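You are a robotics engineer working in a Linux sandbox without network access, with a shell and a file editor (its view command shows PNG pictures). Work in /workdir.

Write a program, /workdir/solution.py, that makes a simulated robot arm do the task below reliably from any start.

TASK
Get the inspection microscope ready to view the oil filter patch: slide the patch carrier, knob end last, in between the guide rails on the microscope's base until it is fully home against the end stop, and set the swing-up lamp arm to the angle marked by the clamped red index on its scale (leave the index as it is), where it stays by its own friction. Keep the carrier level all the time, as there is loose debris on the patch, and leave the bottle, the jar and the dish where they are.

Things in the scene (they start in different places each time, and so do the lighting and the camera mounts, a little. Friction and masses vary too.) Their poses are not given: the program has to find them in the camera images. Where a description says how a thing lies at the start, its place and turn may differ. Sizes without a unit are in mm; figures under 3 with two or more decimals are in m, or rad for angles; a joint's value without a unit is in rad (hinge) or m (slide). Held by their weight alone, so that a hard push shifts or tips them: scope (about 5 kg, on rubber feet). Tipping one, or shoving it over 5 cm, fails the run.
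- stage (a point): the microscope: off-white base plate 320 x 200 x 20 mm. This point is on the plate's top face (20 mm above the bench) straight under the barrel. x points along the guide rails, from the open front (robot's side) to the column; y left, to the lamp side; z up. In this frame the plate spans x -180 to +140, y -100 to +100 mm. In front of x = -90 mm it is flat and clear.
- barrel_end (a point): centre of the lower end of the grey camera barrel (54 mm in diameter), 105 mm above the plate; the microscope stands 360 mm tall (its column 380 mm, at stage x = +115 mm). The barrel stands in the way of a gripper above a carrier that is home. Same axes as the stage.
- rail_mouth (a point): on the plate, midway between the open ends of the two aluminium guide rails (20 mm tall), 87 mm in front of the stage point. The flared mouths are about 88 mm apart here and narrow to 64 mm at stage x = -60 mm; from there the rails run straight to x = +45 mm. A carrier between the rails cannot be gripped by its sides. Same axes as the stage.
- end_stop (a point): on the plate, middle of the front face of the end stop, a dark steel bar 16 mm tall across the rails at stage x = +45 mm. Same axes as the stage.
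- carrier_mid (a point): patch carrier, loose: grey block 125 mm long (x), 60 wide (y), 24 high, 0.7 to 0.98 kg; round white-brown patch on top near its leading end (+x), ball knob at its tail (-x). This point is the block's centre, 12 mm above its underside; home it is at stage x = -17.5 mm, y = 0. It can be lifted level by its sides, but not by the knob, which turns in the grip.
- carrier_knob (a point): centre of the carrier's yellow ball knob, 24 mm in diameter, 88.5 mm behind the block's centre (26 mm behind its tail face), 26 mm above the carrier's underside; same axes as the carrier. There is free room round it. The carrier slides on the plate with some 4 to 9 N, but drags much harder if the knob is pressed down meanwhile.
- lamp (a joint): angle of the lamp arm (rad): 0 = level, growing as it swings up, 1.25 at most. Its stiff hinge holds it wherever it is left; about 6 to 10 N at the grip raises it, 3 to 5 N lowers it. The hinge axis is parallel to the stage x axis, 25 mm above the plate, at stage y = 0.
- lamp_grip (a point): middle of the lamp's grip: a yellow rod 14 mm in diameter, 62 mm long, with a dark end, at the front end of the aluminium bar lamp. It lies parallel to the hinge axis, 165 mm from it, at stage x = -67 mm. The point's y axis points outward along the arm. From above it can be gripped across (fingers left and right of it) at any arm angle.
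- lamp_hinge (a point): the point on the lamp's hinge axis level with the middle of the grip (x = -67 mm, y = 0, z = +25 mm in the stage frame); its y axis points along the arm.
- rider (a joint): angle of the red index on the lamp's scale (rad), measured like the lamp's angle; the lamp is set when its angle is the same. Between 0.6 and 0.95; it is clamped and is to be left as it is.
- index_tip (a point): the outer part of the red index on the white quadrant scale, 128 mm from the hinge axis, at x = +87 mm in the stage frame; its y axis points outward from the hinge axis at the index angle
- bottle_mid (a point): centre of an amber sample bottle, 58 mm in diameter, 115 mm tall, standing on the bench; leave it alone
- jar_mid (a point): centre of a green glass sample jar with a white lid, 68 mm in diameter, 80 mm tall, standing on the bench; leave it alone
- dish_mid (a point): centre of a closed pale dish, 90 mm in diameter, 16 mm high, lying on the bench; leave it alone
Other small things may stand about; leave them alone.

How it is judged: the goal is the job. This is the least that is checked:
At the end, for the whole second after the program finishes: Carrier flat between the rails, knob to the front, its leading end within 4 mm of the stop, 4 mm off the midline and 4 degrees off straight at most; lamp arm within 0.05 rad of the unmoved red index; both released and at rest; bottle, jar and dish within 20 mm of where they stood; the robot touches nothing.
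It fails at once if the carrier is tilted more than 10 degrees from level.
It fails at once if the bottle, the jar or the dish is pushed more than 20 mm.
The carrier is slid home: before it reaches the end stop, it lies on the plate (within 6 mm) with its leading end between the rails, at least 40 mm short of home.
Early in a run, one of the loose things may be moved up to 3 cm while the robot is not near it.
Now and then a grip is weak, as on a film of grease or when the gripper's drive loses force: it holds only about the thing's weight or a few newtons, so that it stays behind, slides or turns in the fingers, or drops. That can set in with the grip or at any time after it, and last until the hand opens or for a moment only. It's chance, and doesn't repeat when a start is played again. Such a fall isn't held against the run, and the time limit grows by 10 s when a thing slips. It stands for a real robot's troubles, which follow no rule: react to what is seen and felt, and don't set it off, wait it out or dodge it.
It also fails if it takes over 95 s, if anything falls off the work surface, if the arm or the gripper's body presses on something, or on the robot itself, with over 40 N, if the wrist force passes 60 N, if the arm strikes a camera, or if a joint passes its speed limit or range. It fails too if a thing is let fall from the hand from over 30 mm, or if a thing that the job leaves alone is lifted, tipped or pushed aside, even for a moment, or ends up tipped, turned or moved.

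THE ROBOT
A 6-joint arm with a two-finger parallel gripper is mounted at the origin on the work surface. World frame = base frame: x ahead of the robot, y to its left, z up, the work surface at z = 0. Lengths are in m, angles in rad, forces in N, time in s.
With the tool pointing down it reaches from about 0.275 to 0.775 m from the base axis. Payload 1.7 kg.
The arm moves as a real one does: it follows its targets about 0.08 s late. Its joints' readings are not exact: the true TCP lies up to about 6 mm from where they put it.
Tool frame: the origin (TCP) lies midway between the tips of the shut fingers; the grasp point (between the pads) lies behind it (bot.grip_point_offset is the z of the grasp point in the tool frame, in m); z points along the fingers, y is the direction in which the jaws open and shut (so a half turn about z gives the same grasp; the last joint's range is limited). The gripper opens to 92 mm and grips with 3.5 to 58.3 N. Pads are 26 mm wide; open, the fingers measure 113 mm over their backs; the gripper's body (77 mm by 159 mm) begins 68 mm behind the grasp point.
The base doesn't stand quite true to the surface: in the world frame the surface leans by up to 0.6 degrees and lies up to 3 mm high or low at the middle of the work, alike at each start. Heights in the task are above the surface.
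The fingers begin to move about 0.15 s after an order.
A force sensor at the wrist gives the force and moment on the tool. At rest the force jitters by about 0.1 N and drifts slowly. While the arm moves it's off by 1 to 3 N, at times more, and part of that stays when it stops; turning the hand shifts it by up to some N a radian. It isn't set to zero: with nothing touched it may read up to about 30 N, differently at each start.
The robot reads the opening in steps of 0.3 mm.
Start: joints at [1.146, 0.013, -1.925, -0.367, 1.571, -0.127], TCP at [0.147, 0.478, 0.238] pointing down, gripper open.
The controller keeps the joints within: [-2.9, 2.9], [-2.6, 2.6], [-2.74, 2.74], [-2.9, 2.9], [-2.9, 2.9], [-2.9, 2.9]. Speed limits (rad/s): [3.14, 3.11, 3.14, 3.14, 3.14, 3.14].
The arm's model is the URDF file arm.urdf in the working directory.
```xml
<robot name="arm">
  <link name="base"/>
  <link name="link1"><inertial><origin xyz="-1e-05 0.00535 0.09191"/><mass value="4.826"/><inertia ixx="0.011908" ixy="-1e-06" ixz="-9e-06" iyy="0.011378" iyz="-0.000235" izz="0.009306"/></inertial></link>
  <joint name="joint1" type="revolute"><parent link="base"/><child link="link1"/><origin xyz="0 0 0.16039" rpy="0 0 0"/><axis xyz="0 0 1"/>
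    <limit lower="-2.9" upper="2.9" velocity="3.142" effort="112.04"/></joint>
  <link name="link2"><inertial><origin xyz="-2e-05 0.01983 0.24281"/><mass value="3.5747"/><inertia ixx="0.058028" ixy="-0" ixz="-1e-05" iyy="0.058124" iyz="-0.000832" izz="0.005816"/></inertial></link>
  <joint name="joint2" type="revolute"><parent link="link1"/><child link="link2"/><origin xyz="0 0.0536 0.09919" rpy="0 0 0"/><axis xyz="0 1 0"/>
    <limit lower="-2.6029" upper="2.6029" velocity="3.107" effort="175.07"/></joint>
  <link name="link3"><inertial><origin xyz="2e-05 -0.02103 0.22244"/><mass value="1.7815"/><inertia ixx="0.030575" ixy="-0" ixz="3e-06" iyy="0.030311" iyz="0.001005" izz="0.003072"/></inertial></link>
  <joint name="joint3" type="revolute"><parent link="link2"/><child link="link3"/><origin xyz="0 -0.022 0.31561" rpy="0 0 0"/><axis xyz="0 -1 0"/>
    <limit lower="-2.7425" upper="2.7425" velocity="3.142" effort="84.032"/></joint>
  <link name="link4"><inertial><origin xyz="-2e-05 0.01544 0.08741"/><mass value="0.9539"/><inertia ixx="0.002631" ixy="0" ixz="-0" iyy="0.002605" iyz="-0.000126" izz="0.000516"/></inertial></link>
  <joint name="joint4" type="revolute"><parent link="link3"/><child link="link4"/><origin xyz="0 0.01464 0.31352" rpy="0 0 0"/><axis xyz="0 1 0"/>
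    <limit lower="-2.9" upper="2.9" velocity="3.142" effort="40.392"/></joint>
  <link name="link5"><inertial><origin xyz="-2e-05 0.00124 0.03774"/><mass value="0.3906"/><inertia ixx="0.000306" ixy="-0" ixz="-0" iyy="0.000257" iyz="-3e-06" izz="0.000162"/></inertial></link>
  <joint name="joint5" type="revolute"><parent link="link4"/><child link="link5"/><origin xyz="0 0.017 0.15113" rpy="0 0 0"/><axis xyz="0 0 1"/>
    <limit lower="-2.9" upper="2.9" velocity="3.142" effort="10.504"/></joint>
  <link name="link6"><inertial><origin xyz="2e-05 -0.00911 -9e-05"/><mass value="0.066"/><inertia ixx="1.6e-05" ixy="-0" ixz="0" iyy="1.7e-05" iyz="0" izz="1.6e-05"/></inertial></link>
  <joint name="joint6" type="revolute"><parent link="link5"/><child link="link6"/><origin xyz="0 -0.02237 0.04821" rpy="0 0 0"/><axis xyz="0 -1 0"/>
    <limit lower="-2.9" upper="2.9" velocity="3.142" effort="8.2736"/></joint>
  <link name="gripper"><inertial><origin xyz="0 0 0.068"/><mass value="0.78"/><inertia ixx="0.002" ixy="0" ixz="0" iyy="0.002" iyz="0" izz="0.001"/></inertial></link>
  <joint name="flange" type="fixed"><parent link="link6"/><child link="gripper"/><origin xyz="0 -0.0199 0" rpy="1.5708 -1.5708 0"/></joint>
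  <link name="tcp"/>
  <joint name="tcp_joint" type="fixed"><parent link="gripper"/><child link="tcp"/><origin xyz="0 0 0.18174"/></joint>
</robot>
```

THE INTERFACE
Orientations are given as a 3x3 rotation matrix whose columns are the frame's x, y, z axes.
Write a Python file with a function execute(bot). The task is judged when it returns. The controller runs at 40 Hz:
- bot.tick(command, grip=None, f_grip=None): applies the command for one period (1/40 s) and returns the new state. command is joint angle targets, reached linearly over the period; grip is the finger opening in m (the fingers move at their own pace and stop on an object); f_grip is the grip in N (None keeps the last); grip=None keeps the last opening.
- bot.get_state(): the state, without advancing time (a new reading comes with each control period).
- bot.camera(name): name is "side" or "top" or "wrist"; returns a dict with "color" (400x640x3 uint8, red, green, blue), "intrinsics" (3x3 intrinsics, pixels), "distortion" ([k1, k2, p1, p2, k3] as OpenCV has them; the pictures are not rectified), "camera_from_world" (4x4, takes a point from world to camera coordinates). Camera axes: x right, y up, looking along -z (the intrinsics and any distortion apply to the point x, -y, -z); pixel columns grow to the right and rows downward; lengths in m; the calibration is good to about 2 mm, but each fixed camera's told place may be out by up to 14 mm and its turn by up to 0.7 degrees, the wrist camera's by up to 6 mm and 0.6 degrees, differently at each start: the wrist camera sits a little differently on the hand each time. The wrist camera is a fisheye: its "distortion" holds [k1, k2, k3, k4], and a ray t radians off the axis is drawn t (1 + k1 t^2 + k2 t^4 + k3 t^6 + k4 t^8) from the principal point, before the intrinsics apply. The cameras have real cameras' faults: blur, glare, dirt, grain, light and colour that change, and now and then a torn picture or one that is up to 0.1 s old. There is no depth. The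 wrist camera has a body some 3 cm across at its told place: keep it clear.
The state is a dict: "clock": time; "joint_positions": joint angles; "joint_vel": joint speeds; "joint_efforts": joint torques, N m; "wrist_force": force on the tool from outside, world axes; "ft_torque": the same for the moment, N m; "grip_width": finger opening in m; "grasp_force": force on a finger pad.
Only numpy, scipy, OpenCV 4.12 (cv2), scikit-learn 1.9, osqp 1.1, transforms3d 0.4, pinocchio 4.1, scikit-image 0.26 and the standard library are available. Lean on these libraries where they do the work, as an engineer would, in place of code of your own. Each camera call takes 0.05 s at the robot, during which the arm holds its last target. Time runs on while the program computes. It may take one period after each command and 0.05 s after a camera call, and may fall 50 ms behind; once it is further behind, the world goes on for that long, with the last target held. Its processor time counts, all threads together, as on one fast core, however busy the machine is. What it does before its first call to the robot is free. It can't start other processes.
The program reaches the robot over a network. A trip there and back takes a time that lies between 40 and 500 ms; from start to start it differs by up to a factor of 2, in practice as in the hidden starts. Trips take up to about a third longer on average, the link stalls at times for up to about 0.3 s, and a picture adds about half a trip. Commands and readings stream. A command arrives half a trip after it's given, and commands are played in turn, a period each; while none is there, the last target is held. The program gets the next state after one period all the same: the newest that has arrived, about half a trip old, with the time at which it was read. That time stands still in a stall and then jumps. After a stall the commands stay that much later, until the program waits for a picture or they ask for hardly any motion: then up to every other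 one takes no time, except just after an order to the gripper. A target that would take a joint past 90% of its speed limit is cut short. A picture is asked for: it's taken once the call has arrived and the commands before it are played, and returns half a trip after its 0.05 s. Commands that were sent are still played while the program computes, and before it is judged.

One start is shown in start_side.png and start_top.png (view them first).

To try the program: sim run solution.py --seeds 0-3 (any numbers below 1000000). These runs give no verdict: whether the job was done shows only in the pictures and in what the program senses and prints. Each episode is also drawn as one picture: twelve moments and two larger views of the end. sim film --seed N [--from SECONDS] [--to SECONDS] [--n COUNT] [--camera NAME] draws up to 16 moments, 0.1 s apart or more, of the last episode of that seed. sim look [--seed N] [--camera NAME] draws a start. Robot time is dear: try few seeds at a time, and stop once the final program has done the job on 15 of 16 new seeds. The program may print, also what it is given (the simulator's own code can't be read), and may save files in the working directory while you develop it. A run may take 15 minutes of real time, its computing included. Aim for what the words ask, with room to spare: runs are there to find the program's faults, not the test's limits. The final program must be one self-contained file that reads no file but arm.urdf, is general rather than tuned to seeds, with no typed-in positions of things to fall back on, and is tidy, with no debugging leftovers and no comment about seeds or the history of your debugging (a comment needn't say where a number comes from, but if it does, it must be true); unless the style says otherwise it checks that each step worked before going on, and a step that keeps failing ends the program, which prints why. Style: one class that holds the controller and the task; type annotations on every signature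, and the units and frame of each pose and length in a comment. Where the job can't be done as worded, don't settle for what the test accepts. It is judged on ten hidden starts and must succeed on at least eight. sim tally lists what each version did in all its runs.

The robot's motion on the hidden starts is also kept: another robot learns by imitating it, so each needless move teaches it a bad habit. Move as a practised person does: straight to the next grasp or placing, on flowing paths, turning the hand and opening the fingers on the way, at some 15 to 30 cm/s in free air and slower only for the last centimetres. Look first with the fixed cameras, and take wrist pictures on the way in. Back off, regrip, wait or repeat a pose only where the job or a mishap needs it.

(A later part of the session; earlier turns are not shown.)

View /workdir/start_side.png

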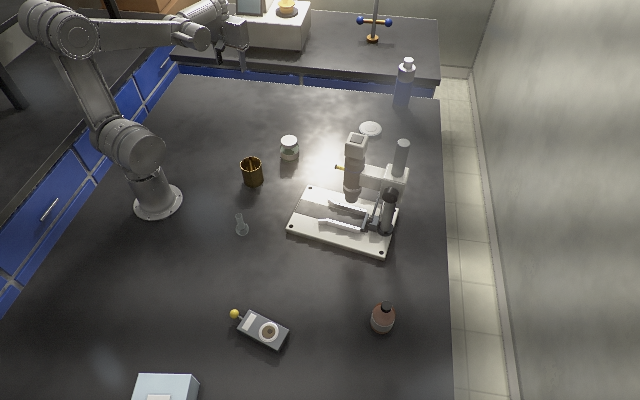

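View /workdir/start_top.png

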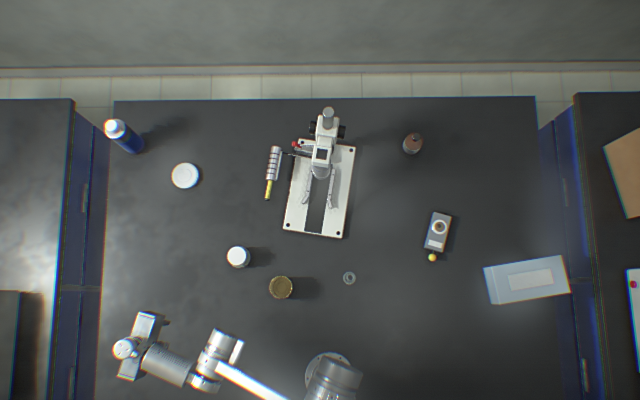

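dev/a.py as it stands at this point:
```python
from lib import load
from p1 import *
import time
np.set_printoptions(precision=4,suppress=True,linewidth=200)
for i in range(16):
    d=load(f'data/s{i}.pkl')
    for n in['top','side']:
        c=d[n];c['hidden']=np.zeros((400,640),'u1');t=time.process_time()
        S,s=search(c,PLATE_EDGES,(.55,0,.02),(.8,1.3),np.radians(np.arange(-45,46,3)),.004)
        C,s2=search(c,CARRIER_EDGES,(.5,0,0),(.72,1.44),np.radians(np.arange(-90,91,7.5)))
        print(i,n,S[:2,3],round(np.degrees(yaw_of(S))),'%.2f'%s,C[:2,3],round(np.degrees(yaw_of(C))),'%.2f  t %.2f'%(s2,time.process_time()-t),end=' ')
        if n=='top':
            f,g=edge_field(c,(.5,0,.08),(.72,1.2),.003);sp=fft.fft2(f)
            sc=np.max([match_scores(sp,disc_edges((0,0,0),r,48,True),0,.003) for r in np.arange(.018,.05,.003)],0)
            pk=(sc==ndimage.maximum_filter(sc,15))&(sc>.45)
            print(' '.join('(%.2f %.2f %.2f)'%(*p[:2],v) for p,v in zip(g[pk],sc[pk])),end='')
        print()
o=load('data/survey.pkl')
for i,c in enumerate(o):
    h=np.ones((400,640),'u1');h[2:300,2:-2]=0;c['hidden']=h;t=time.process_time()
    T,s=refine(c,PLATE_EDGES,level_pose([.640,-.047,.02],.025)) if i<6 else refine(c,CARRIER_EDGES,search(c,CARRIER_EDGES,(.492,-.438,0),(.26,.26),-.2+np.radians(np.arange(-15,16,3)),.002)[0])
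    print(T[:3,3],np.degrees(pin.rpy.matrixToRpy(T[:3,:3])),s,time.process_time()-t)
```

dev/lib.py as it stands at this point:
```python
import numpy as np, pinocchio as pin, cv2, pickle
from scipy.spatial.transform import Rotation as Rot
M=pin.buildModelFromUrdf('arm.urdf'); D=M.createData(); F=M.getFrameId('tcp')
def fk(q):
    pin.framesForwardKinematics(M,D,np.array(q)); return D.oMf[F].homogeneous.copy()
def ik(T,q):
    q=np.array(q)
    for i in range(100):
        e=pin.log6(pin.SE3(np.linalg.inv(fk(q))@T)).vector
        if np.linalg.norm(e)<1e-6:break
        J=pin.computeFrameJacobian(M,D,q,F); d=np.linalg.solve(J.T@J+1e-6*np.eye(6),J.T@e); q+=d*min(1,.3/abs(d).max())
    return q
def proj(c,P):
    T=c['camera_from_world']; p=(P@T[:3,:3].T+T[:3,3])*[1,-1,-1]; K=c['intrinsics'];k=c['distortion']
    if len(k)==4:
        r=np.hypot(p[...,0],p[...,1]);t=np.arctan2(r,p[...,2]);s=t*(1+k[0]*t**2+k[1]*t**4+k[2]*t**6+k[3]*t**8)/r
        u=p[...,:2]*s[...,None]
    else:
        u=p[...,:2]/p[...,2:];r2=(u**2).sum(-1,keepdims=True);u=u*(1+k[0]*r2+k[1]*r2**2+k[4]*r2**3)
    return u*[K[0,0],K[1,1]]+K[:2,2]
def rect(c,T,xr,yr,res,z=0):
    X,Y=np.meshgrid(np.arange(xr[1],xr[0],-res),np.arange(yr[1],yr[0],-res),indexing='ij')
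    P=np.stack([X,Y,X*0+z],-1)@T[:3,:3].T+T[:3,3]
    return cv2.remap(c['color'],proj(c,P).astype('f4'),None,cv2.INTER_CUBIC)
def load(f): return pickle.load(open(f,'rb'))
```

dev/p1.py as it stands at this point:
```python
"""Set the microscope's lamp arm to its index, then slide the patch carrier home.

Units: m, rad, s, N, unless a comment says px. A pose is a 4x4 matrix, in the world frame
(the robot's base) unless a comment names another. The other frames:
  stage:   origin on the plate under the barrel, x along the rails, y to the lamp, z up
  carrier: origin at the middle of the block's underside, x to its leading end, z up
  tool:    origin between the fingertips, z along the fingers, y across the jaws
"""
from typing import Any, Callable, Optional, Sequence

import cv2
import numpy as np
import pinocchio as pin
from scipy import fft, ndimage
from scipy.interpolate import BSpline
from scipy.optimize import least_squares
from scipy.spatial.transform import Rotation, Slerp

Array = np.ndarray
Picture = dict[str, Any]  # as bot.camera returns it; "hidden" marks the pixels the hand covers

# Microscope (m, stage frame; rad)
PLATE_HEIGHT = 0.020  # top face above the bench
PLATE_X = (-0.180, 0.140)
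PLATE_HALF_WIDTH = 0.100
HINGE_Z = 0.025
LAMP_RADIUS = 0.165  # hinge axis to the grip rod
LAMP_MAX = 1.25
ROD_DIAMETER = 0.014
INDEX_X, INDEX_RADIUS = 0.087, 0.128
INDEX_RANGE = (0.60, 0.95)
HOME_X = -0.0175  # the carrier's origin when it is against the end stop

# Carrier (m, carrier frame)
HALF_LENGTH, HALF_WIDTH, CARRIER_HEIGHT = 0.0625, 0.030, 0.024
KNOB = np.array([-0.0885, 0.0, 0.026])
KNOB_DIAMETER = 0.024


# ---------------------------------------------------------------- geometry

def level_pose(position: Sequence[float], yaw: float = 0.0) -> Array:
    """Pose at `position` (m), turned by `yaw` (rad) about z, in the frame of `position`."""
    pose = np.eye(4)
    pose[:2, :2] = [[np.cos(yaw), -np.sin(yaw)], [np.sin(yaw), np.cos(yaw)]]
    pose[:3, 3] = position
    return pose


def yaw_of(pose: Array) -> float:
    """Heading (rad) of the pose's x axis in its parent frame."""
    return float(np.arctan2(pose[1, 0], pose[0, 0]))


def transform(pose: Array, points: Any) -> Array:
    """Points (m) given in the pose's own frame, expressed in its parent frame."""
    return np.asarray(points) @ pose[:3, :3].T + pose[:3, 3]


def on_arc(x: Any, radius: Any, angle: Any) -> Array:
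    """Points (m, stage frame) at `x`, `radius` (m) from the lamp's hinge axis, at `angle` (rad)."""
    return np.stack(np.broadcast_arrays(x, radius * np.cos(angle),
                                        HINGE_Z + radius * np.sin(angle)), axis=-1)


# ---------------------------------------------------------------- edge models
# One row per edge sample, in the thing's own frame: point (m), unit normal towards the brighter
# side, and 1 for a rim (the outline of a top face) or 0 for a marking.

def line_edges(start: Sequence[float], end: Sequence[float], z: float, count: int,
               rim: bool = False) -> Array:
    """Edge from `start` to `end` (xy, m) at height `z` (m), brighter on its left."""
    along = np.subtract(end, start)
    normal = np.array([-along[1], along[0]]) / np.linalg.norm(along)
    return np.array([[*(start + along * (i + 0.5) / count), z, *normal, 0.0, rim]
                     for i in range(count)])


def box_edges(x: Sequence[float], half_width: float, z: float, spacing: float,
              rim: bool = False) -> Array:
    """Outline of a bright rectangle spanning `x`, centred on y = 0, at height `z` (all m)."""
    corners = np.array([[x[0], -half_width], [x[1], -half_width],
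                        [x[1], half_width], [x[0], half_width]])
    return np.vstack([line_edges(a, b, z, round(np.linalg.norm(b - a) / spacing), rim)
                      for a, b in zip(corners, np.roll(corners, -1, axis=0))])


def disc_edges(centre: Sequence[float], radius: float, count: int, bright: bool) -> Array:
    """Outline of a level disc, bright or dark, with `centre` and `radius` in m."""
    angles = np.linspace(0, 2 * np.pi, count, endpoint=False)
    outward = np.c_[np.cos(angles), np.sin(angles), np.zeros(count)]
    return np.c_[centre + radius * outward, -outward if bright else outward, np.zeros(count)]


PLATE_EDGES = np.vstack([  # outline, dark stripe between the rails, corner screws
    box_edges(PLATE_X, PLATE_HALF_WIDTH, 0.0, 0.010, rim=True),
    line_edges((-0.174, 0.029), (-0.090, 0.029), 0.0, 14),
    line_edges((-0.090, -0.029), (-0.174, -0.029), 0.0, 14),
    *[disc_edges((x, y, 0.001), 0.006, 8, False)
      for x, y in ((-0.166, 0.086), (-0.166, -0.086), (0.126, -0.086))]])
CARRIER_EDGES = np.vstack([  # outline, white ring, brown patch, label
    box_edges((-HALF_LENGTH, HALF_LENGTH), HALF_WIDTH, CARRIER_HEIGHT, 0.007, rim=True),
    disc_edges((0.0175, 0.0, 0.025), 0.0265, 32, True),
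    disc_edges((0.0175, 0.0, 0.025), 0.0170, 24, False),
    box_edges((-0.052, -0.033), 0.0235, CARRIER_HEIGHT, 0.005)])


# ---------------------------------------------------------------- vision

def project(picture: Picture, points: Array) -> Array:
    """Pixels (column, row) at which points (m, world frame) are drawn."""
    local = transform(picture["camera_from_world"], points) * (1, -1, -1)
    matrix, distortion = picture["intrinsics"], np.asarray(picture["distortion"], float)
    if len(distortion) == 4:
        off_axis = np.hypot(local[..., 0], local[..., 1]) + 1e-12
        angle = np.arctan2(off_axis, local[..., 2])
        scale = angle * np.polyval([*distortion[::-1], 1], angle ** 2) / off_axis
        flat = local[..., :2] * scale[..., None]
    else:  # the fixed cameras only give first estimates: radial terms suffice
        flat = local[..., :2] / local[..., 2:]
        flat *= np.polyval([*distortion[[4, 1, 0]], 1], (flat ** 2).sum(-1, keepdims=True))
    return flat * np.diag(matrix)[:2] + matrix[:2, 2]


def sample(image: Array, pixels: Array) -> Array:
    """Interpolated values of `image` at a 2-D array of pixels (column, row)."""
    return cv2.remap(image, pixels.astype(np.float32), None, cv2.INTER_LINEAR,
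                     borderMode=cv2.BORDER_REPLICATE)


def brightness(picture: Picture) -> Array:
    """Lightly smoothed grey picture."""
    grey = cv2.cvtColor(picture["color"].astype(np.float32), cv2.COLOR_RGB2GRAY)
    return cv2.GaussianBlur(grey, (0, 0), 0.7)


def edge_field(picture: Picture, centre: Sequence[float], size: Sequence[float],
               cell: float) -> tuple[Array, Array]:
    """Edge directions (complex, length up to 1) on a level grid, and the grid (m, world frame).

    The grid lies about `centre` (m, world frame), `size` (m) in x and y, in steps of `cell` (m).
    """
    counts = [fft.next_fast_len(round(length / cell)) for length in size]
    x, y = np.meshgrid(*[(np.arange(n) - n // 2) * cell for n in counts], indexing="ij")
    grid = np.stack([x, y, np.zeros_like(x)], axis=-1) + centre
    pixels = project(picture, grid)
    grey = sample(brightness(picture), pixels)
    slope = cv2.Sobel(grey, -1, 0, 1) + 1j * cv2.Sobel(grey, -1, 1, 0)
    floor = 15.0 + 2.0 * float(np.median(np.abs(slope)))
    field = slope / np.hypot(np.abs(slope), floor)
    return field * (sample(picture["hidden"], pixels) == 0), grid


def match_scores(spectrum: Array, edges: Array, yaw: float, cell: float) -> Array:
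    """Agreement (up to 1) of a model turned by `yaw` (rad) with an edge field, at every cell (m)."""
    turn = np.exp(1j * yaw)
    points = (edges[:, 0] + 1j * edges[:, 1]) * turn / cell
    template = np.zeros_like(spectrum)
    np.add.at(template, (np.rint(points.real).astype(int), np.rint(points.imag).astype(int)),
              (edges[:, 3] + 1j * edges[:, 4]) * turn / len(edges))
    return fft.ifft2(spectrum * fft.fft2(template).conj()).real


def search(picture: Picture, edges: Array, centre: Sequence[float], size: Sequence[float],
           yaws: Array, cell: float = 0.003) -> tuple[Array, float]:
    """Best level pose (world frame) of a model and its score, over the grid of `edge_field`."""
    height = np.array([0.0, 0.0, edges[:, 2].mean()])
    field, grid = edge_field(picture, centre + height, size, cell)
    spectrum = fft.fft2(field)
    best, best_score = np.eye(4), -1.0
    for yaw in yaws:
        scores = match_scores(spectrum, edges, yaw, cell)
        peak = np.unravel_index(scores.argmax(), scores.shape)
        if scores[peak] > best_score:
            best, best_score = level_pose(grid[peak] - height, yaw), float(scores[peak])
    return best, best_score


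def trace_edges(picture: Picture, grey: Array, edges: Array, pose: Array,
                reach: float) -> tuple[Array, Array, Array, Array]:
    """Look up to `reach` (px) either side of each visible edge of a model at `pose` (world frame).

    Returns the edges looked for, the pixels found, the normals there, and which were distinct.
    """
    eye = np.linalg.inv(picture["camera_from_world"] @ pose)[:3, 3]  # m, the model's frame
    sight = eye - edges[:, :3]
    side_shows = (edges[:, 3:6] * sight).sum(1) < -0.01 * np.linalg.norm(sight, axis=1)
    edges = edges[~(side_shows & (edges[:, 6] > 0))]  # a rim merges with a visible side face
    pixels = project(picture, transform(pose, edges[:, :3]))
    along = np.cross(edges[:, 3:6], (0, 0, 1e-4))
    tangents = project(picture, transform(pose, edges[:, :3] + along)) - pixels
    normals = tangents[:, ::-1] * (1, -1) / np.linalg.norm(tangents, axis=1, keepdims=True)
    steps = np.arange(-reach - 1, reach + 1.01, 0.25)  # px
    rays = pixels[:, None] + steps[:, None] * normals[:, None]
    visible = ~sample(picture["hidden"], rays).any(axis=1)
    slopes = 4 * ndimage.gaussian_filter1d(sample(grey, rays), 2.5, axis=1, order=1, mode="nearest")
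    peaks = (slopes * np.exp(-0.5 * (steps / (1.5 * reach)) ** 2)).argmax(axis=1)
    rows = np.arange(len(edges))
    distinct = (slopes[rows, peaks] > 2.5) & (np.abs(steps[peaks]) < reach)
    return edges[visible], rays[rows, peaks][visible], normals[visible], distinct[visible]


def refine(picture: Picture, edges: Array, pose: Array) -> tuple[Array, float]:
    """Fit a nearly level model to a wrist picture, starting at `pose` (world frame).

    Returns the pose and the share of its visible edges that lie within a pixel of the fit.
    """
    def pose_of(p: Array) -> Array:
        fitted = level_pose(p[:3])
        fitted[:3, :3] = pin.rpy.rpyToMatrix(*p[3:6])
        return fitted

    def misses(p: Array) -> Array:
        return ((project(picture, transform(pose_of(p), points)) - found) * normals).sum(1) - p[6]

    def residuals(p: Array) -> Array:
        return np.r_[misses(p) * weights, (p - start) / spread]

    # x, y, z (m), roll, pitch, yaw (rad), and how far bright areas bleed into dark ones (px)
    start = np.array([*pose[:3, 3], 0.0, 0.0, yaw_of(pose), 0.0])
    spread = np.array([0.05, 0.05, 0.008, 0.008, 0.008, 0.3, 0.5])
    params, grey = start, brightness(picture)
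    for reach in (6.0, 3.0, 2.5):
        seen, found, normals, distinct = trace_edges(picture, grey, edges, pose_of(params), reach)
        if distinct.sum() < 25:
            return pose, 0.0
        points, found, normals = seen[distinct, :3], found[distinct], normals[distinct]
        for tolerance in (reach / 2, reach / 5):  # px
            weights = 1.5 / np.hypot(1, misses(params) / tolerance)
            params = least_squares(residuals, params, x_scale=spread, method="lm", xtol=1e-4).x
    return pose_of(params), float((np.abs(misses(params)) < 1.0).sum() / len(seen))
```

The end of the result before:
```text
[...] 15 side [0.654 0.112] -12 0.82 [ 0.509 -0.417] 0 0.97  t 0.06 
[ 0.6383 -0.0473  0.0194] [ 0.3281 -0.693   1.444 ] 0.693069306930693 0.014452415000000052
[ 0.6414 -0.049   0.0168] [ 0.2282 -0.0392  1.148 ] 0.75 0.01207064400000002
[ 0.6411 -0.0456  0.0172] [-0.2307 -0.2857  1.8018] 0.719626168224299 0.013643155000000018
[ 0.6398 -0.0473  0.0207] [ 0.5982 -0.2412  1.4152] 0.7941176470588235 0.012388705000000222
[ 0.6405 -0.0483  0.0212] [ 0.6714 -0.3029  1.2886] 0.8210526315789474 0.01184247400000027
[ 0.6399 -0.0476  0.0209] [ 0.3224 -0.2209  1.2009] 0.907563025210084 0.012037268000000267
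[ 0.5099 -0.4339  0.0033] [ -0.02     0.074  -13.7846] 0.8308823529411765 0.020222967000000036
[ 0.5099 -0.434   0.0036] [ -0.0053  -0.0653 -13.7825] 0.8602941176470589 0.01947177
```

```bash
cd /workdir; cp dev/p1.py solution.py; cat >> solution.py <<'E'


def round_things(picture: Picture) -> Array:
    """Centres (xy, m, world frame) of bottles, jars and the like in the top camera's picture."""
    cell, rim_height = 0.003, 0.08  # m
    field, grid = edge_field(picture, (*BENCH_CENTRE, rim_height), BENCH_SIZE, cell)
    spectrum = fft.fft2(field)
    scores = np.max([match_scores(spectrum, disc_edges((0, 0, 0), radius, 48, True), 0.0, cell)
                     for radius in np.arange(0.018, 0.050, cell)], axis=0)
    return grid[(scores == ndimage.maximum_filter(scores, 15)) & (scores > 0.68)][:, :2]


def colour_on_arc(picture: Picture, stage: Array, tint: Array, points: Callable[[Array], Array],
                  span: Sequence[float]) -> Optional[float]:
    """Angle (rad) about the lamp's hinge of the middle of a coloured part, or None if unseen.

    `tint` rates each pixel, `stage` is in the world frame, `points` gives points of the part
    (m, stage frame) for a column of trial angles, and `span` (rad) bounds those angles.
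    """
    angles = np.arange(span[0] - 0.2, span[1] + 0.2, 0.002)
    pixels = project(picture, transform(stage, points(angles[:, None])))
    profile = (sample(tint, pixels) * (sample(picture["hidden"], pixels) == 0)).mean(axis=1)
    profile = ndimage.gaussian_filter1d(profile, 3) - np.percentile(profile, 30)
    peak = ndimage.uniform_filter1d(profile, 30).argmax()
    runs, _ = ndimage.label(profile > 0.45 * profile[peak])
    part = angles[runs == runs[peak]]
    if profile[peak] < 0.04 or not 0.05 < np.ptp(part) < 0.30:
        return None
    return float(part.mean())


def chroma(picture: Picture) -> Array:
    """Red, green and blue planes relative to each pixel's brightness, which evens out shading."""
    colour = cv2.GaussianBlur(picture["color"].astype(np.float32), (0, 0), 0.7)
    return np.moveaxis(colour / (colour.max(axis=2, keepdims=True) + 40), 2, 0)


def lamp_angle(picture: Picture, stage: Array) -> Optional[float]:
    """Angle (rad) of the lamp arm from its yellow rod; `stage` is in the world frame."""
    red, green, blue = chroma(picture)
    rod_x = np.linspace(-0.092, -0.042, 20)  # m, stage frame
    return colour_on_arc(picture, stage, np.minimum(red, green) - blue,
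                         lambda angles: on_arc(rod_x, LAMP_RADIUS, angles), (0.0, LAMP_MAX))


def index_angle(picture: Picture, stage: Array) -> Optional[float]:
    """Angle (rad) of the red index; `stage` is in the world frame."""
    red, green, blue = chroma(picture)
    radii = INDEX_RADIUS + np.linspace(-0.004, 0.004, 9)  # m
    return colour_on_arc(picture, stage, red - np.maximum(green, blue),
                         lambda angles: on_arc(INDEX_X, radii, angles), INDEX_RANGE)


# ---------------------------------------------------------------- paths

def hand_pose(frame: Array, point: Sequence[float], lean: float) -> Array:
    """Hand pose (world frame) with the grasp point at `point` (m, in `frame`).

    The jaws lie across the frame's x axis, and the fingers point down and `lean` (rad) along it.
    """
    pose = level_pose(transform(frame, point), yaw_of(frame))
    pose[:3, :3] = pose[:3, :3] @ pin.rpy.rpyToMatrix(np.pi, -lean, 0.0)
    return pose


def blend(waypoints: Sequence[Array], count: int = 400) -> tuple[Array, Rotation]:
    """Positions (m, world frame) and turns along a spline that rounds the inner waypoints."""
    poses = np.array(waypoints)
    first = Rotation.from_matrix(poses[0, :3, :3])
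    turns = (Rotation.from_matrix(poses[:, :3, :3]) * first.inv()).as_rotvec()
    degree = min(2, len(poses) - 1)
    knots = np.r_[[0] * degree, np.linspace(0, 1, len(poses) - degree + 1), [1] * degree]
    curve = BSpline(knots, np.c_[poses[:, :3, 3], turns], degree)(np.linspace(0, 1, count))
    return curve[:, :3], Rotation.from_rotvec(curve[:, 3:]) * first


def trajectory(waypoints: Sequence[Array], speed: float, ending: tuple[float, float]) -> Array:
    """One pose (world frame) per period along the blended waypoints, from rest to rest.

    `speed` (m/s) is the cruising speed; `ending` is the length (m) and speed (m/s) of the last stretch.
    """
    positions, turns = blend(waypoints)
    steps = 1e-9 + np.maximum(np.linalg.norm(np.diff(positions, axis=0), axis=1),
                              TURN_LENGTH * (turns[1:] * turns[:-1].inv()).magnitude())
    along = np.r_[0, np.cumsum(steps)]
    left = along[-1] - along
    bends = np.linalg.norm(np.gradient(np.gradient(positions, along, axis=0), along, axis=0), axis=1)
    limits = np.minimum(np.where(left < ending[0], ending[1], speed) ** 2,
                        ACCELERATION / (bends + 1e-6))
    limits[[0, -1]] = 0.0
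    speeds = np.sqrt((limits + 2 * ACCELERATION * np.abs(along - along[:, None])).min(axis=1))
    times = np.r_[0, np.cumsum(2 * steps / (speeds[1:] + speeds[:-1]))]
    travel = np.interp(np.arange(-4, times[-1] / PERIOD + 6) * PERIOD, times, along)
    travel = np.clip(np.convolve(travel, np.ones(6) / 6, "valid"), 0, along[-1])  # limits the jerk
    poses = np.tile(np.eye(4), (len(travel), 1, 1))
    poses[:, :3, :3] = Slerp(along, turns)(travel).as_matrix()
    poses[:, :3, 3] = np.transpose([np.interp(travel, along, axis) for axis in positions.T])
    return poses


class MicroscopeTask:
    """The arm's controller and the steps of the job. A step that keeps failing raises RuntimeError.

    A hand pose has the tool's axes and its origin at the grasp point, in the world frame.
    """

    def __init__(self, bot: Any) -> None:
        self.model = pin.buildModelFromUrdf("arm.urdf")
        self.data = self.model.createData()
        self.tcp = self.model.getFrameId("tcp")
        self.bot = bot
        self.tcp_in_hand = level_pose((0, 0, -bot.grip_point_offset))  # m, hand frame
        self.state = bot.get_state()
        self.joints = np.array(self.state["joint_positions"])  # rad, as last commanded
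        self.hand = self.felt_hand()  # hand pose as last commanded
        self.opening = OPEN  # m, as last commanded
        self.squeeze = LAMP_SQUEEZE  # N, as last commanded
        self.forces = deque([self.state["wrist_force"]], maxlen=3)  # N, world axes
        self.tare = np.array(self.state["wrist_force"])  # N, world axes: reading with a free hand
        self.camera_shift = 0.0  # m, tool y: the wrist camera's true place less its told place
        self.stage = np.eye(4)  # latest estimates, world frame
        self.carrier = np.eye(4)
        self.obstacles = np.empty((0, 3))  # m, stage frame: round things on the bench
        self.lamp = 0.0  # rad
        self.index_readings: list[float] = []  # rad

    # ------------------------------------------------------------ controller

    def felt_hand(self) -> Array:
        """Hand pose (world frame) from the joint readings."""
        pin.framesForwardKinematics(self.model, self.data, np.array(self.state["joint_positions"]))
        return self.data.oMf[self.tcp].homogeneous @ np.linalg.inv(self.tcp_in_hand)

    def force(self) -> Array:
        """Force on the hand (N, world axes) since it was last tared."""
        return np.mean(self.forces, axis=0) - self.tare

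    def holds(self, width: float) -> bool:
        """Whether the fingers stand `width` (m) apart, as on the thing they should hold."""
        return abs(self.state["grip_width"] - width) < 0.003

    def step(self, hand: Array) -> None:
        """Command a hand pose (world frame) for one period."""
        target, joints = pin.SE3(hand @ self.tcp_in_hand), self.joints.copy()
        for _ in range(3):
            jacobian = pin.computeFrameJacobian(self.model, self.data, joints, self.tcp)
            pin.framesForwardKinematics(self.model, self.data, joints)
            error = pin.log6(self.data.oMf[self.tcp].actInv(target)).vector
            joints += np.linalg.lstsq(jacobian, error, rcond=1e-3)[0]
        if (np.any(np.abs(joints) > self.model.upperPositionLimit - 0.02)
                or np.any(np.abs(joints - self.joints) > 0.85 * self.model.velocityLimit * PERIOD)):
            raise RuntimeError("the path leaves the arm's reach")
        self.hand, self.joints = hand, joints
        self.state = self.bot.tick(joints, grip=self.opening, f_grip=self.squeeze)
        self.forces.append(self.state["wrist_force"])

    def hold(self, seconds: float) -> None:
        """Keep the hand where it is."""
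        for _ in range(round(seconds / PERIOD)):
            self.step(self.hand)

    def give(self, axes: Array) -> Array:
        """One period's shift (m, world frame) that yields to the force along `axes` (unit rows)."""
        force = axes @ self.force()
        excess = force - np.clip(force, -GIVE_DEADBAND, GIVE_DEADBAND)
        return np.clip(GIVE_RATE * excess, -0.01, 0.01) @ axes * PERIOD

    def move(self, waypoints: Sequence[Array], speed: float = FREE_SPEED,
             ending: tuple[float, float] = (0.0, 0.0), until: Optional[Callable[[], bool]] = None,
             soft_axes: Optional[Callable[[], Array]] = None,
             reshape: Optional[tuple[float, float]] = None) -> bool:
        """Flow through hand poses (world frame); `speed` and `ending` are as for `trajectory`.

        The hand yields to forces along `soft_axes`, and `reshape` is a distance from the goal (m)
        and the opening (m) to take from there. Returns True if `until` stopped the move early.
        """
        shift = np.zeros(3)  # m, world frame
        for pose in trajectory([self.hand, *waypoints], speed, ending):
            if reshape and np.linalg.norm((waypoints[-1] - pose)[:3, 3]) < reshape[0]:
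                self.opening = reshape[1]
            if soft_axes:
                shift += self.give(soft_axes())
            before = self.hand
            self.step(level_pose(shift) @ pose)
            if until and until():
                self.brake((self.hand - before)[:3, 3])
                return True
        return False

    def brake(self, stride: Array) -> None:
        """Come to rest from a motion of `stride` (m, world frame) per period."""
        count = int(np.linalg.norm(stride) / (BRAKING * PERIOD ** 2))
        for share in np.linspace(1, 0, count + 2)[1:-1]:
            self.step(level_pose(share * stride) @ self.hand)

    def reach(self, waypoints: Sequence[Array], reshape: Optional[tuple[float, float]] = None) -> bool:
        """Bring the open hand to a grasp, as `move` does. Returns False if it met something."""
        self.tare = np.mean(self.forces, axis=0)
        return not self.move(waypoints, 0.2, (0.015, 0.05), reshape=reshape,
                             until=lambda: np.linalg.norm(self.force()) > BUMP_FORCE)

    def grasp(self, width: float, squeeze: float, centring: bool = False) -> bool:
        """Close on a thing `width` (m) wide with `squeeze` (N). Returns whether it is held.

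        With `centring`, the hand moves sideways onto a thing that cannot come to it.
        """
        self.opening, self.squeeze = 0.0, squeeze
        self.hold(FINGER_DELAY + 0.1)
        self.tare = np.mean(self.forces, axis=0)
        steady = 0
        for _ in range(round(4.0 / PERIOD)):
            shift = self.give(self.hand[:3, 1:2].T) if centring else np.zeros(3)
            self.step(level_pose(shift) @ self.hand)
            settled = np.linalg.norm(shift) < 0.0005 * PERIOD and self.state["grasp_force"] > 1.0
            steady = steady + 1 if settled and self.holds(width) else 0
            if steady >= 4 or self.state["grip_width"] < width - 0.005:
                break
        return self.holds(width)

    def release(self, opening: float) -> None:
        """Open the fingers towards `opening` (m), and wait until they have let go."""
        clear = min(self.state["grip_width"] + 0.001, opening - 0.001)
        self.opening = opening
        for _ in range(round(2.0 / PERIOD)):
            self.step(self.hand)
            if self.state["grip_width"] > clear:
                return
        raise RuntimeError("the fingers do not open")

    # ------------------------------------------------------------ looking

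    def picture(self, name: str) -> Picture:
        """Take a picture and mark what is hidden in it; for the wrist camera, let the arm settle first."""
        if name == "wrist":
            self.hold(0.15)
        picture = dict(self.bot.camera(name))
        hidden = np.pad(np.zeros(np.subtract(picture["color"].shape[:2], 6), np.uint8), 3,
                        constant_values=255)
        if name == "wrist":
            picture["camera_from_world"] = (picture["camera_from_world"]
                                            @ level_pose(-self.camera_shift * self.hand[:3, 1]))
            self.state = self.bot.get_state()
            gap = self.state["grip_width"] / 2
            body = product((-0.060, 0.040), np.linspace(-0.1, 0.1, 5), (-0.066, -0.120))
            fingers = [product((-0.018, 0.018), (side * (gap - 0.005), side * (gap + 0.019)),
                               (0.014, -0.066)) for side in (-1, 1)]
            for corners in (body, *fingers):  # m, hand frame, with a margin
                outline = project(picture, transform(self.hand, list(corners))).astype(np.int32)
                cv2.fillConvexPoly(hidden, cv2.convexHull(outline), 255)
        picture["hidden"] = hidden
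        return picture

    def survey(self) -> None:
        """Find the microscope, the carrier and the round things with the fixed cameras."""
        for name in ("top", "top", "side") * 2:
            picture = self.picture(name)
            stage, stage_score = search(picture, PLATE_EDGES, (*BENCH_CENTRE, PLATE_HEIGHT),
                                        BENCH_SIZE, np.radians(np.arange(-60, 61, 3)), 0.004)
            carrier, carrier_score = search(picture, CARRIER_EDGES, (*BENCH_CENTRE, 0.0),
                                            BENCH_SIZE, np.radians(np.arange(-180, 180, 7.5)))
            if name == "top" and stage_score > 0.6:
                things = transform(np.linalg.inv(stage), np.pad(round_things(picture), ((0, 0), (0, 1))))
                on_scope = (things[:, 0] > PLATE_X[0]) & (np.abs(things[:, 1]) < PLATE_HALF_WIDTH + 0.02)
                on_carrier = np.linalg.norm(transform(stage, things) - carrier[:3, 3], axis=1) < 0.06
                self.obstacles = things[~on_scope & ~on_carrier]
            if stage_score > 0.6 and carrier_score > 0.7:
                self.stage, self.carrier = stage, carrier
                return
        raise RuntimeError("the fixed cameras do not show the microscope and the carrier")

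    def locate(self, picture: Picture, edges: Array, guess: Array, doubt: float) -> Optional[Array]:
        """Pose (world frame) of a model within about `doubt` (m) of `guess`, or None if unseen."""
        if doubt > 0:
            radius = np.linalg.norm(edges[:, :2], axis=1).max()  # m
            yaws = yaw_of(guess) + np.arange(-8, 9) * 0.004 / radius
            guess, _ = search(picture, edges, guess[:3, 3], [2 * (radius + doubt)] * 2, yaws, 0.002)
        pose, share = refine(picture, edges, guess)
        print("DBG fit", len(edges), pose[:3, 3].round(4), np.degrees(pin.rpy.matrixToRpy(pose[:3, :3])).round(1), round(share, 2))
        return pose if share > 0.5 else None

    def look_at_lamp(self) -> None:
        """Measure the stage's pose and the lamp's and index's angles with the wrist camera."""
        for _ in range(ATTEMPTS):
            picture = self.picture("wrist")
            stage = self.locate(picture, PLATE_EDGES, self.stage, 0.04)
            if stage is None:
                continue
            lamp, index = lamp_angle(picture, stage), index_angle(picture, stage)
            print("DBG lamp", lamp, "index", index, "t", self.state["clock"])
            if index is not None:
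                self.index_readings.append(index)
            if lamp is not None and self.index_readings:
                self.stage, self.lamp = stage, lamp
                return
        raise RuntimeError("the wrist camera does not show the plate, the lamp and the index")

    def look_at_carrier(self) -> bool:
        """Measure the carrier's pose with the wrist camera. Returns whether it was seen."""
        for _ in range(3):
            carrier = self.locate(self.picture("wrist"), CARRIER_EDGES, self.carrier, 0.08)
            if carrier is not None:
                self.carrier = carrier
                return True
        return False

    # ------------------------------------------------------------ the lamp

    def lamp_error(self) -> float:
        """Angle (rad) by which the lamp arm is still short of the index."""
        return float(np.median(self.index_readings)) - self.lamp

    def rod_pose(self, angle: float, offset: Sequence[float] = (0.0, 0.0, 0.0)) -> Array:
        """Hand pose (world frame) at the rod for a lamp `angle` (rad), plus `offset` (m, stage frame)."""
        return hand_pose(self.stage, on_arc(ROD_GRASP_X, LAMP_RADIUS, angle) + offset, LEAN)

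    def swing_lamp(self) -> bool:
        """Take the held rod round to the index, yielding along the arm. Returns whether it is still held."""
        def along_arm() -> Array:
            _, y, z = transform(np.linalg.inv(self.stage), self.hand[:3, 3]) - (0, 0, HINGE_Z)
            return (self.stage[:3, :3] @ (0, y, z) / np.hypot(y, z))[None]

        hold_offset = level_pose((self.hand - self.rod_pose(self.lamp))[:3, 3])
        arc = [hold_offset @ self.rod_pose(self.lamp + share * self.lamp_error())
               for share in np.linspace(0, 1, 13)[1:]]
        return not self.move(arc, 0.08, (0.005, 0.03), soft_axes=along_arm, until=lambda: (
            not self.holds(ROD_DIAMETER) or np.linalg.norm(self.force()) > JAM_FORCE))

    def centre_camera(self) -> None:
        """Correct the wrist camera's sideways place, knowing that a held rod lies midway between the fingers."""
        across = self.hand[:3, 1]
        miss = float(across @ (self.felt_hand() - self.rod_pose(self.lamp))[:3, 3])  # m
        print("DBG camera miss", miss, self.force())
        if abs(miss) < 0.012:
            self.camera_shift += miss
            self.stage = level_pose(miss * across) @ self.stage

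    def set_lamp(self) -> None:
        """Swing the lamp arm to the index, check it by eye, and let go."""
        view = hand_pose(self.stage, LAMP_VIEW, LEAN + 0.05)
        self.move([view], reshape=(0.3, ROD_OPENING))
        for _ in range(ATTEMPTS):
            self.look_at_lamp()
            if abs(self.lamp_error()) < LAMP_TOLERANCE:
                return
            if (self.reach([self.rod_pose(self.lamp, (-0.005, 0, 0.075)),
                            self.rod_pose(self.lamp, (0, 0, 0.02)), self.rod_pose(self.lamp, (0, 0, -0.002))])
                    and self.grasp(ROD_DIAMETER, TOUCH_SQUEEZE, centring=True)):
                self.squeeze = LAMP_SQUEEZE
                for _ in range(ATTEMPTS):
                    if not self.swing_lamp():
                        break
                    self.look_at_lamp()
                    if abs(self.lamp_error()) < LAMP_TOLERANCE and self.holds(ROD_DIAMETER):
                        self.centre_camera()
                        self.release(ROD_OPENING)
                        return
            print("The lamp's rod is not in the fingers: looking again.")
            self.release(ROD_OPENING)
            self.move([level_pose(self.stage[:3, :3] @ (0, 0.02, 0.04)) @ self.hand])
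        raise RuntimeError("the lamp arm could not be brought to the index")

    # ------------------------------------------------------------ the carrier

    def carrier_on_stage(self) -> Array:
        """The carrier's pose in the stage frame."""
        return np.linalg.inv(self.stage) @ self.carrier

    def go_to_carrier(self) -> None:
        """Rise off the lamp and pass in front of the barrel to a view of the carrier."""
        x, y, z = transform(np.linalg.inv(self.stage), self.hand[:3, 3])  # m, stage frame
        way = [(x - 0.01, y, z + 0.04), (-0.16, y, z + 0.04), (-0.19, -0.10, 0.14)]
        self.move([*[hand_pose(self.stage, point, LEAN) for point in way],
                   hand_pose(self.carrier, CARRIER_VIEW, CARRY_LEAN)], reshape=(0.25, OPEN))

    def carry_path(self) -> list[Array]:
        """Carrier poses (stage frame) from where it lies to just above the rail mouth, low and clear of things."""
        start = self.carrier_on_stage()
        x, y, z = start[:3, 3]
        side = np.sign(y)
        lifted = level_pose((x, y, z + CARRY_CLEARANCE), yaw_of(start))
        entry = [level_pose((ENTRY_X, side * offset, CARRY_CLEARANCE))
                 for offset in (0.19, 0.14, 0.03, 0.0) if offset < abs(y) - 0.02 or offset == 0]
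        entry.append(level_pose((SET_DOWN_X, 0, CARRY_CLEARANCE)))
        if abs(y) < 0.27:
            return [level_pose((x, y, CARRY_CLEARANCE + 0.002), yaw_of(start))] * 2 + entry
        path, most_room = [], -np.inf
        for bow in (0.0, -0.02, 0.02, -0.04, -0.06, -0.08, -0.10):  # m, along stage x
            share = np.interp(0.25, (0.14, abs(y)), (0, 1))
            via = level_pose((ENTRY_X + share * (x - ENTRY_X) + bow, side * 0.25, lifted[2, 3]),
                             share * yaw_of(start))
            room = min(self.room_along([lifted, via, *entry]), 0.04)
            if room > most_room + 0.002:
                path, most_room = [lifted, via, *entry], room
                print("DBG bow", bow, room)
        return [lifted, *path]

    def room_along(self, path: Sequence[Array]) -> float:
        """Least gap (m) between the carrier on a path (poses, stage frame) and the round things."""
        positions, turns = blend(path, 60)
        gaps = [np.inf]
        for thing in self.obstacles:
            local = turns.inv().apply(thing - positions)[:, :2]  # m, carrier frame
            nearest = np.clip(local, (KNOB[0] - KNOB_DIAMETER / 2, -HALF_WIDTH), (HALF_LENGTH, HALF_WIDTH))
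            gaps.append(np.linalg.norm(local - nearest, axis=1).min() - JAR_RADIUS)
        return float(min(gaps))

    def carry(self) -> bool:
        """Take the held carrier to the rail mouth. Returns False as soon as it slips or meets something."""
        start = self.carrier_on_stage()
        stage = level_pose(self.stage[:3, 3], yaw_of(self.stage))
        grip = np.linalg.inv(stage @ level_pose(start[:3, 3], yaw_of(start))) @ self.hand  # carrier frame
        lifted_z = self.felt_hand()[2, 3] + 0.005  # m, world frame
        unloaded: deque[bool] = deque([False], maxlen=4)

        def trouble() -> bool:
            unloaded.append(self.felt_hand()[2, 3] > lifted_z and self.force()[2] > -LEAST_WEIGHT)
            return all(unloaded) or not self.holds(2 * HALF_WIDTH) or np.linalg.norm(self.force()) > JAM_FORCE

        return not self.move([stage @ pose @ grip for pose in self.carry_path()], 0.22, until=trouble)

    def set_down(self, depth: float) -> bool:
        """Lower the held carrier by up to `depth` (m). Returns whether its weight has been taken."""
        return self.move([level_pose((0, 0, -depth)) @ self.hand], 0.008,
                         until=lambda: self.force()[2] > -LEAST_WEIGHT)

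    def in_mouth(self) -> bool:
        """Whether the carrier lies on the plate, in line with the rails and ready to be pushed."""
        pose = self.carrier_on_stage()
        nose = transform(pose, (HALF_LENGTH, 0, 0))  # m, stage frame
        return nose[0] > -0.10 and abs(nose[1]) < 0.009 and abs(nose[2]) < 0.008 and abs(yaw_of(pose)) < 0.15

    def fetch_carrier(self) -> None:
        """Pick the carrier up by its sides and lay it on the plate with its nose in the rail mouth."""
        self.go_to_carrier()
        for _ in range(ATTEMPTS):
            if not self.look_at_carrier():
                raise RuntimeError("the wrist camera does not show the carrier")
            if (self.reach([hand_pose(self.carrier, CARRIER_GRASP + (0, 0, 0.035), CARRY_LEAN),
                            hand_pose(self.carrier, CARRIER_GRASP, CARRY_LEAN)])
                    and self.grasp(2 * HALF_WIDTH, CARRIER_SQUEEZE)):
                in_hand = np.linalg.inv(self.hand) @ self.carrier
                arrived = self.carry()
                if self.holds(2 * HALF_WIDTH):
                    self.set_down(0.04)
                self.carrier = self.hand @ in_hand
                self.release(SIDE_OPENING)
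                if arrived and self.look_at_carrier() and self.in_mouth():
                    return
            print("The carrier did not reach the rail mouth: looking again.")
            self.release(OPEN)
            self.move([level_pose((0, 0, 0.03)) @ self.hand, hand_pose(self.carrier, CARRIER_VIEW, CARRY_LEAN)])
        raise RuntimeError("the carrier could not be laid in the rail mouth")

    def push(self) -> bool:
        """Slide the carrier along the rails by its held knob. Returns whether it met the end stop."""
        knob = transform(self.carrier_on_stage(), KNOB)  # m, stage frame
        hold_offset = transform(np.linalg.inv(self.stage), self.hand[:3, 3]) - knob
        home = HOME_X + KNOB[0]  # m, stage x of the knob
        way = [hand_pose(self.stage, hold_offset + (x, 0, knob[2]), LEAN)
               for x in ((2 * knob[0] + home) / 3, (knob[0] + home) / 2, home + OVERTRAVEL)]
        drags = [SLIDING_FORCE]  # N

        def stopped() -> bool:
            drags.append(float(-self.force() @ self.stage[:3, 0]))
            reached = transform(np.linalg.inv(self.stage), self.felt_hand()[:3, 3])[0] - hold_offset[0]
            near = reached > home - 0.004
            return drags[-1] > (min(np.median(drags) + STOP_FORCE, JAM_FORCE) if near else JAM_FORCE)

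        return self.move(way, 0.07, (OVERTRAVEL + 0.005, 0.008), until=stopped,
                         soft_axes=lambda: self.stage[:3, 1:3].T)

    def slide_home(self) -> None:
        """Push the carrier to the end stop by its knob, let go, and check by eye that it is home."""
        way = [hand_pose(self.carrier, KNOB + (0.03, 0, 0), KNOB_LEAN)]
        for _ in range(ATTEMPTS):
            if (self.reach([*way, hand_pose(self.carrier, KNOB, KNOB_LEAN)], reshape=(0.008, 0.04))
                    and self.grasp(KNOB_DIAMETER, KNOB_SQUEEZE)):
                print("DBG push", self.push())
            self.release(0.05)
            self.move([level_pose((0, 0, 0.02)) @ self.hand, hand_pose(self.stage, FINAL_VIEW, LEAN)])
            self.look_at_lamp()
            self.carrier = self.stage @ level_pose((HOME_X, 0, 0))
            self.look_at_carrier()
            print("DBG final", self.carrier_on_stage()[:3, 3], yaw_of(self.carrier_on_stage()), self.lamp_error())
            return

    def run(self) -> None:
        """Do the whole job."""
        self.survey()
        self.set_lamp()
        self.fetch_carrier()
        self.slide_home()


def execute(bot: Any) -> None:
    """Entry point: do the job, or print why it was given up."""
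    cv2.setNumThreads(1)
    try:
        MicroscopeTask(bot).run()
    except RuntimeError as reason:
        print(f"Stopped: {reason}.")
E
python - <<'E'
s=open('solution.py').read()
s=s.replace("from typing import","from collections import deque\nfrom itertools import product\nfrom typing import")
s=s.replace('''KNOB_DIAMETER = 0.024
''','''KNOB_DIAMETER = 0.024
JAR_RADIUS = 0.034  # m, the widest of the standing things

# The part of the bench that is searched: what the arm can reach ahead of it (xy, m, world frame)
BENCH_CENTRE, BENCH_SIZE = (0.52, 0.0), (0.80, 1.44)

# Where the grasp point goes (m)
LAMP_VIEW = (-0.085, 0.215, 0.170)  # stage frame; from outside the arc, the rod's height shows
FINAL_VIEW = (-0.150, 0.0, 0.090)  # stage frame
CARRIER_VIEW = (-0.015, 0.0, 0.085)  # carrier frame
CARRIER_GRASP = np.array([0.0, 0.0, 0.018])  # carrier frame
ROD_GRASP_X = -0.072  # stage frame
ENTRY_X = -0.165  # stage x of the carrier as its nose passes the ends of the rails
SET_DOWN_X = -0.137  # stage x of the carrier with its nose in the flared mouth
CARRY_CLEARANCE = 0.010  # under the carrier
OVERTRAVEL = 0.018  # how far past its expected place the end stop is felt for

# Forward lean of the fingers (rad): keeps the wrist camera off the barrel and the index in view
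LEAN, CARRY_LEAN, KNOB_LEAN = 0.26, 0.12, 0.10

# Fingers: openings (m), delay (s), grip forces (N)
OPEN, SIDE_OPENING, ROD_OPENING = 0.092, 0.078, 0.044
FINGER_DELAY = 0.15
TOUCH_SQUEEZE, LAMP_SQUEEZE, KNOB_SQUEEZE, CARRIER_SQUEEZE = 6.0, 25.0, 20.0, 55.0

# Motion
PERIOD = 0.025  # s
FREE_SPEED = 0.28  # m/s
ACCELERATION, BRAKING = 0.7, 2.0  # m/s^2
TURN_LENGTH = 0.2  # m of travel that a radian of turning counts for
GIVE_RATE, GIVE_DEADBAND = 0.0003, 2.0  # m/s per N; N

# Thresholds
BUMP_FORCE, JAM_FORCE = 10.0, 28.0  # N
LEAST_WEIGHT = 3.5  # N: with less than this on the hand, the carrier rests on something
SLIDING_FORCE, STOP_FORCE = 7.0, 5.0  # N: usual drag, and the rise that means the end stop
LAMP_TOLERANCE = 0.02  # rad
''')
open('solution.py','w').write(s)
E
cat > dev/tail.py <<'E'

_execute=execute
def execute(bot):
    import pickle,time,sys
    log={'ticks':[],'pics':[]}
    class P:
        grip_point_offset=bot.grip_point_offset
        def get_state(s): return bot.get_state()
        def tick(s,q,grip=None,f_grip=None):
            st=bot.tick(q,grip=grip,f_grip=f_grip);f=sys._getframe(2);n=[]
            while f.f_code.co_name not in('run','execute'):n.append(f.f_code.co_name);f=f.f_back
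            log['ticks'].append((q.copy(),grip,f_grip,st,'/'.join(n[::-1])));return st
        def camera(s,n):
            c=bot.camera(n);t=sys._getframe(1).f_locals['self']
            log['pics'].append(dict(c,name=n,state=bot.get_state(),hand=t.hand.copy(),stage=t.stage.copy(),carrier=t.carrier.copy(),shift=t.camera_shift,by=sys._getframe(2).f_code.co_name));return c
    try:_execute(P())
    finally:pickle.dump(log,open('data/log_%d.pkl'%time.time_ns(),'wb'))
E
cat > dev/go.sh <<'E'
cd /workdir; cat solution.py dev/tail.py > dev/logged.py
for s in "$@"; do sim run dev/logged.py --seeds $s | grep -v -E "^1 run|printed:" | sed 's/(forces smoothed.*limit)//'; mv data/log_* data/r$s.pkl; done
E
cat > dev/trace.py <<'E'
from lib import *
import sys
L=load(f'data/r{sys.argv[1]}.pkl')['ticks'];t0,t1,st=float(sys.argv[2]),float(sys.argv[3]),int(sys.argv[4])
f0=L[0][3]['wrist_force']
for q,g,f,s,n in L[::st]:
    if t0<=s['clock']<=t1:
        c=fk(q)[:3,3]*1e3;m=fk(s['joint_positions'])[:3,3]*1e3
        print('%.2f c %.1f %.1f %.1f m %.1f %.1f %.1f F %.1f %.1f %.1f w %.1f g %.0f'%(s['clock'],*c,*m,*(s['wrist_force']-f0),s['grip_width']*1e3,s['grasp_force']),n.split('/')[1] if '/' in n else n)
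E
cat > dev/plot.py <<'E'
from lib import *
import sys
rows=[]
for sd in sys.argv[1:]:
    L=load(f'data/r{sd}.pkl')['ticks'];t=np.array([l[3]['clock'] for l in L]);W,H=1700,330;im=np.full((H,W,3),255,'u1');X=30+t/t[-1]*(W-40)
    F=np.array([l[3]['wrist_force'] for l in L]);F-=F[0];P=np.array([fk(l[0])[:3,3] for l in L])
    for v in range(-30,31,10):cv2.line(im,(30,180-v*4),(W,180-v*4),(220,)*3);cv2.putText(im,str(v),(0,184-v*4),0,.4,(0,0,0))
    for s in range(int(t[-1])+1):cv2.putText(im,str(s),(int(30+s/t[-1]*(W-40)),H-3),0,.4,(0,0,0))
    def pl(y,c):cv2.polylines(im,[np.c_[X,y].astype('i4')],False,c,1,cv2.LINE_AA)
    for k,c in enumerate([(0,0,255),(0,160,0),(255,0,0)]):pl(180-4*F[:,k],c)
    pl(315-np.array([l[3]['grip_width'] for l in L])*1e3,(0,0,0));pl(315-np.array([l[3]['grasp_force'] for l in L]),(200,0,200));pl(315-np.r_[0,np.linalg.norm(np.diff(P,axis=0),axis=1)]*40*300,(0,160,255))
    last=None;k=0
    for x,l in zip(X,L):
        n=(l[4].split('/')+[''])[1]
        if n!=last:cv2.line(im,(int(x),0),(int(x),H),(200,)*3);cv2.putText(im,n,(int(x),12+12*(k%3)),0,.4,(0,0,0));k+=1;last=n
    cv2.putText(im,sd,(0,30),0,.5,(0,0,200));rows.append(im)
cv2.imwrite('pics/p.png',np.vstack(rows))
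E
cat > dev/pics.py <<'E'
from lib import *
import sys
ims=[cv2.putText(c['color'][...,::-1].copy(),f"{s} {c['state']['clock']:.1f}",(5,390),0,.6,(0,255,0),2) for s in sys.argv[1:] for c in load(f'data/r{s}.pkl')['pics'] if c['name']=='wrist']
n=3 if len(ims)<=9 else 5
ims+=[ims[0]*0]*(-len(ims)%n)
m=np.vstack([np.hstack(ims[j:j+n]) for j in range(0,len(ims),n)]);cv2.imwrite('pics/w.png',cv2.resize(m,None,fx=3/n,fy=3/n,interpolation=cv2.INTER_AREA))
E
time bash dev/go.sh 3; python dev/plot.py 3; python dev/pics.py 3
```

View /workdir/pics/p.png

View /workdir/pics/w.png

```text
seed 3: stopped at 2.89 s: the program stopped with an error, or used up its computing time (2.89 s, 0.18 s of it while the program computed)
  peaks : {'wrist_N': 0.67, 'joint_speed': 0.19}
    Traceback (most recent call last):
      File "/workdir/dev/logged.py", line 786, in execute
        try:_execute(P())
            ~~~~~~~~^^^^^
      File "/workdir/dev/logged.py", line 768, in execute
        MicroscopeTask(bot).run()
        ~~~~~~~~~~~~~~~~~~~~~~~^^
      File "/workdir/dev/logged.py", line 759, in run
        self.set_lamp()
        ~~~~~~~~~~~~~^^
      File "/workdir/dev/logged.py", line 610, in set_lamp
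        for _ in range(ATTEMPTS):
                       ^^^^^^^^
    NameError: name 'ATTEMPTS' is not defined
seed 3 drawn, picture: /workdir/pics/film_18_3.png

real	0m4.067s
user	0m0.029s
sys	0m0.016s
Traceback (most recent call last):
  File "/workdir/dev/pics.py", line 5, in <module>
    ims+=[ims[0]*0]*(-len(ims)%n)
          ~~~^^^
IndexError: list index out of range
```

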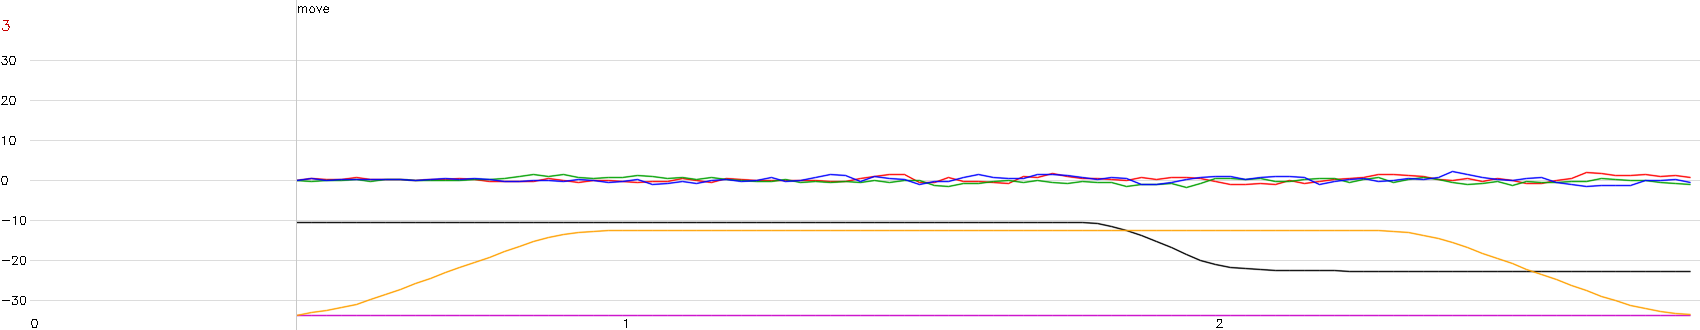

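```text
The path /workdir/pics/w.png does not exist. Please provide a valid path.
```

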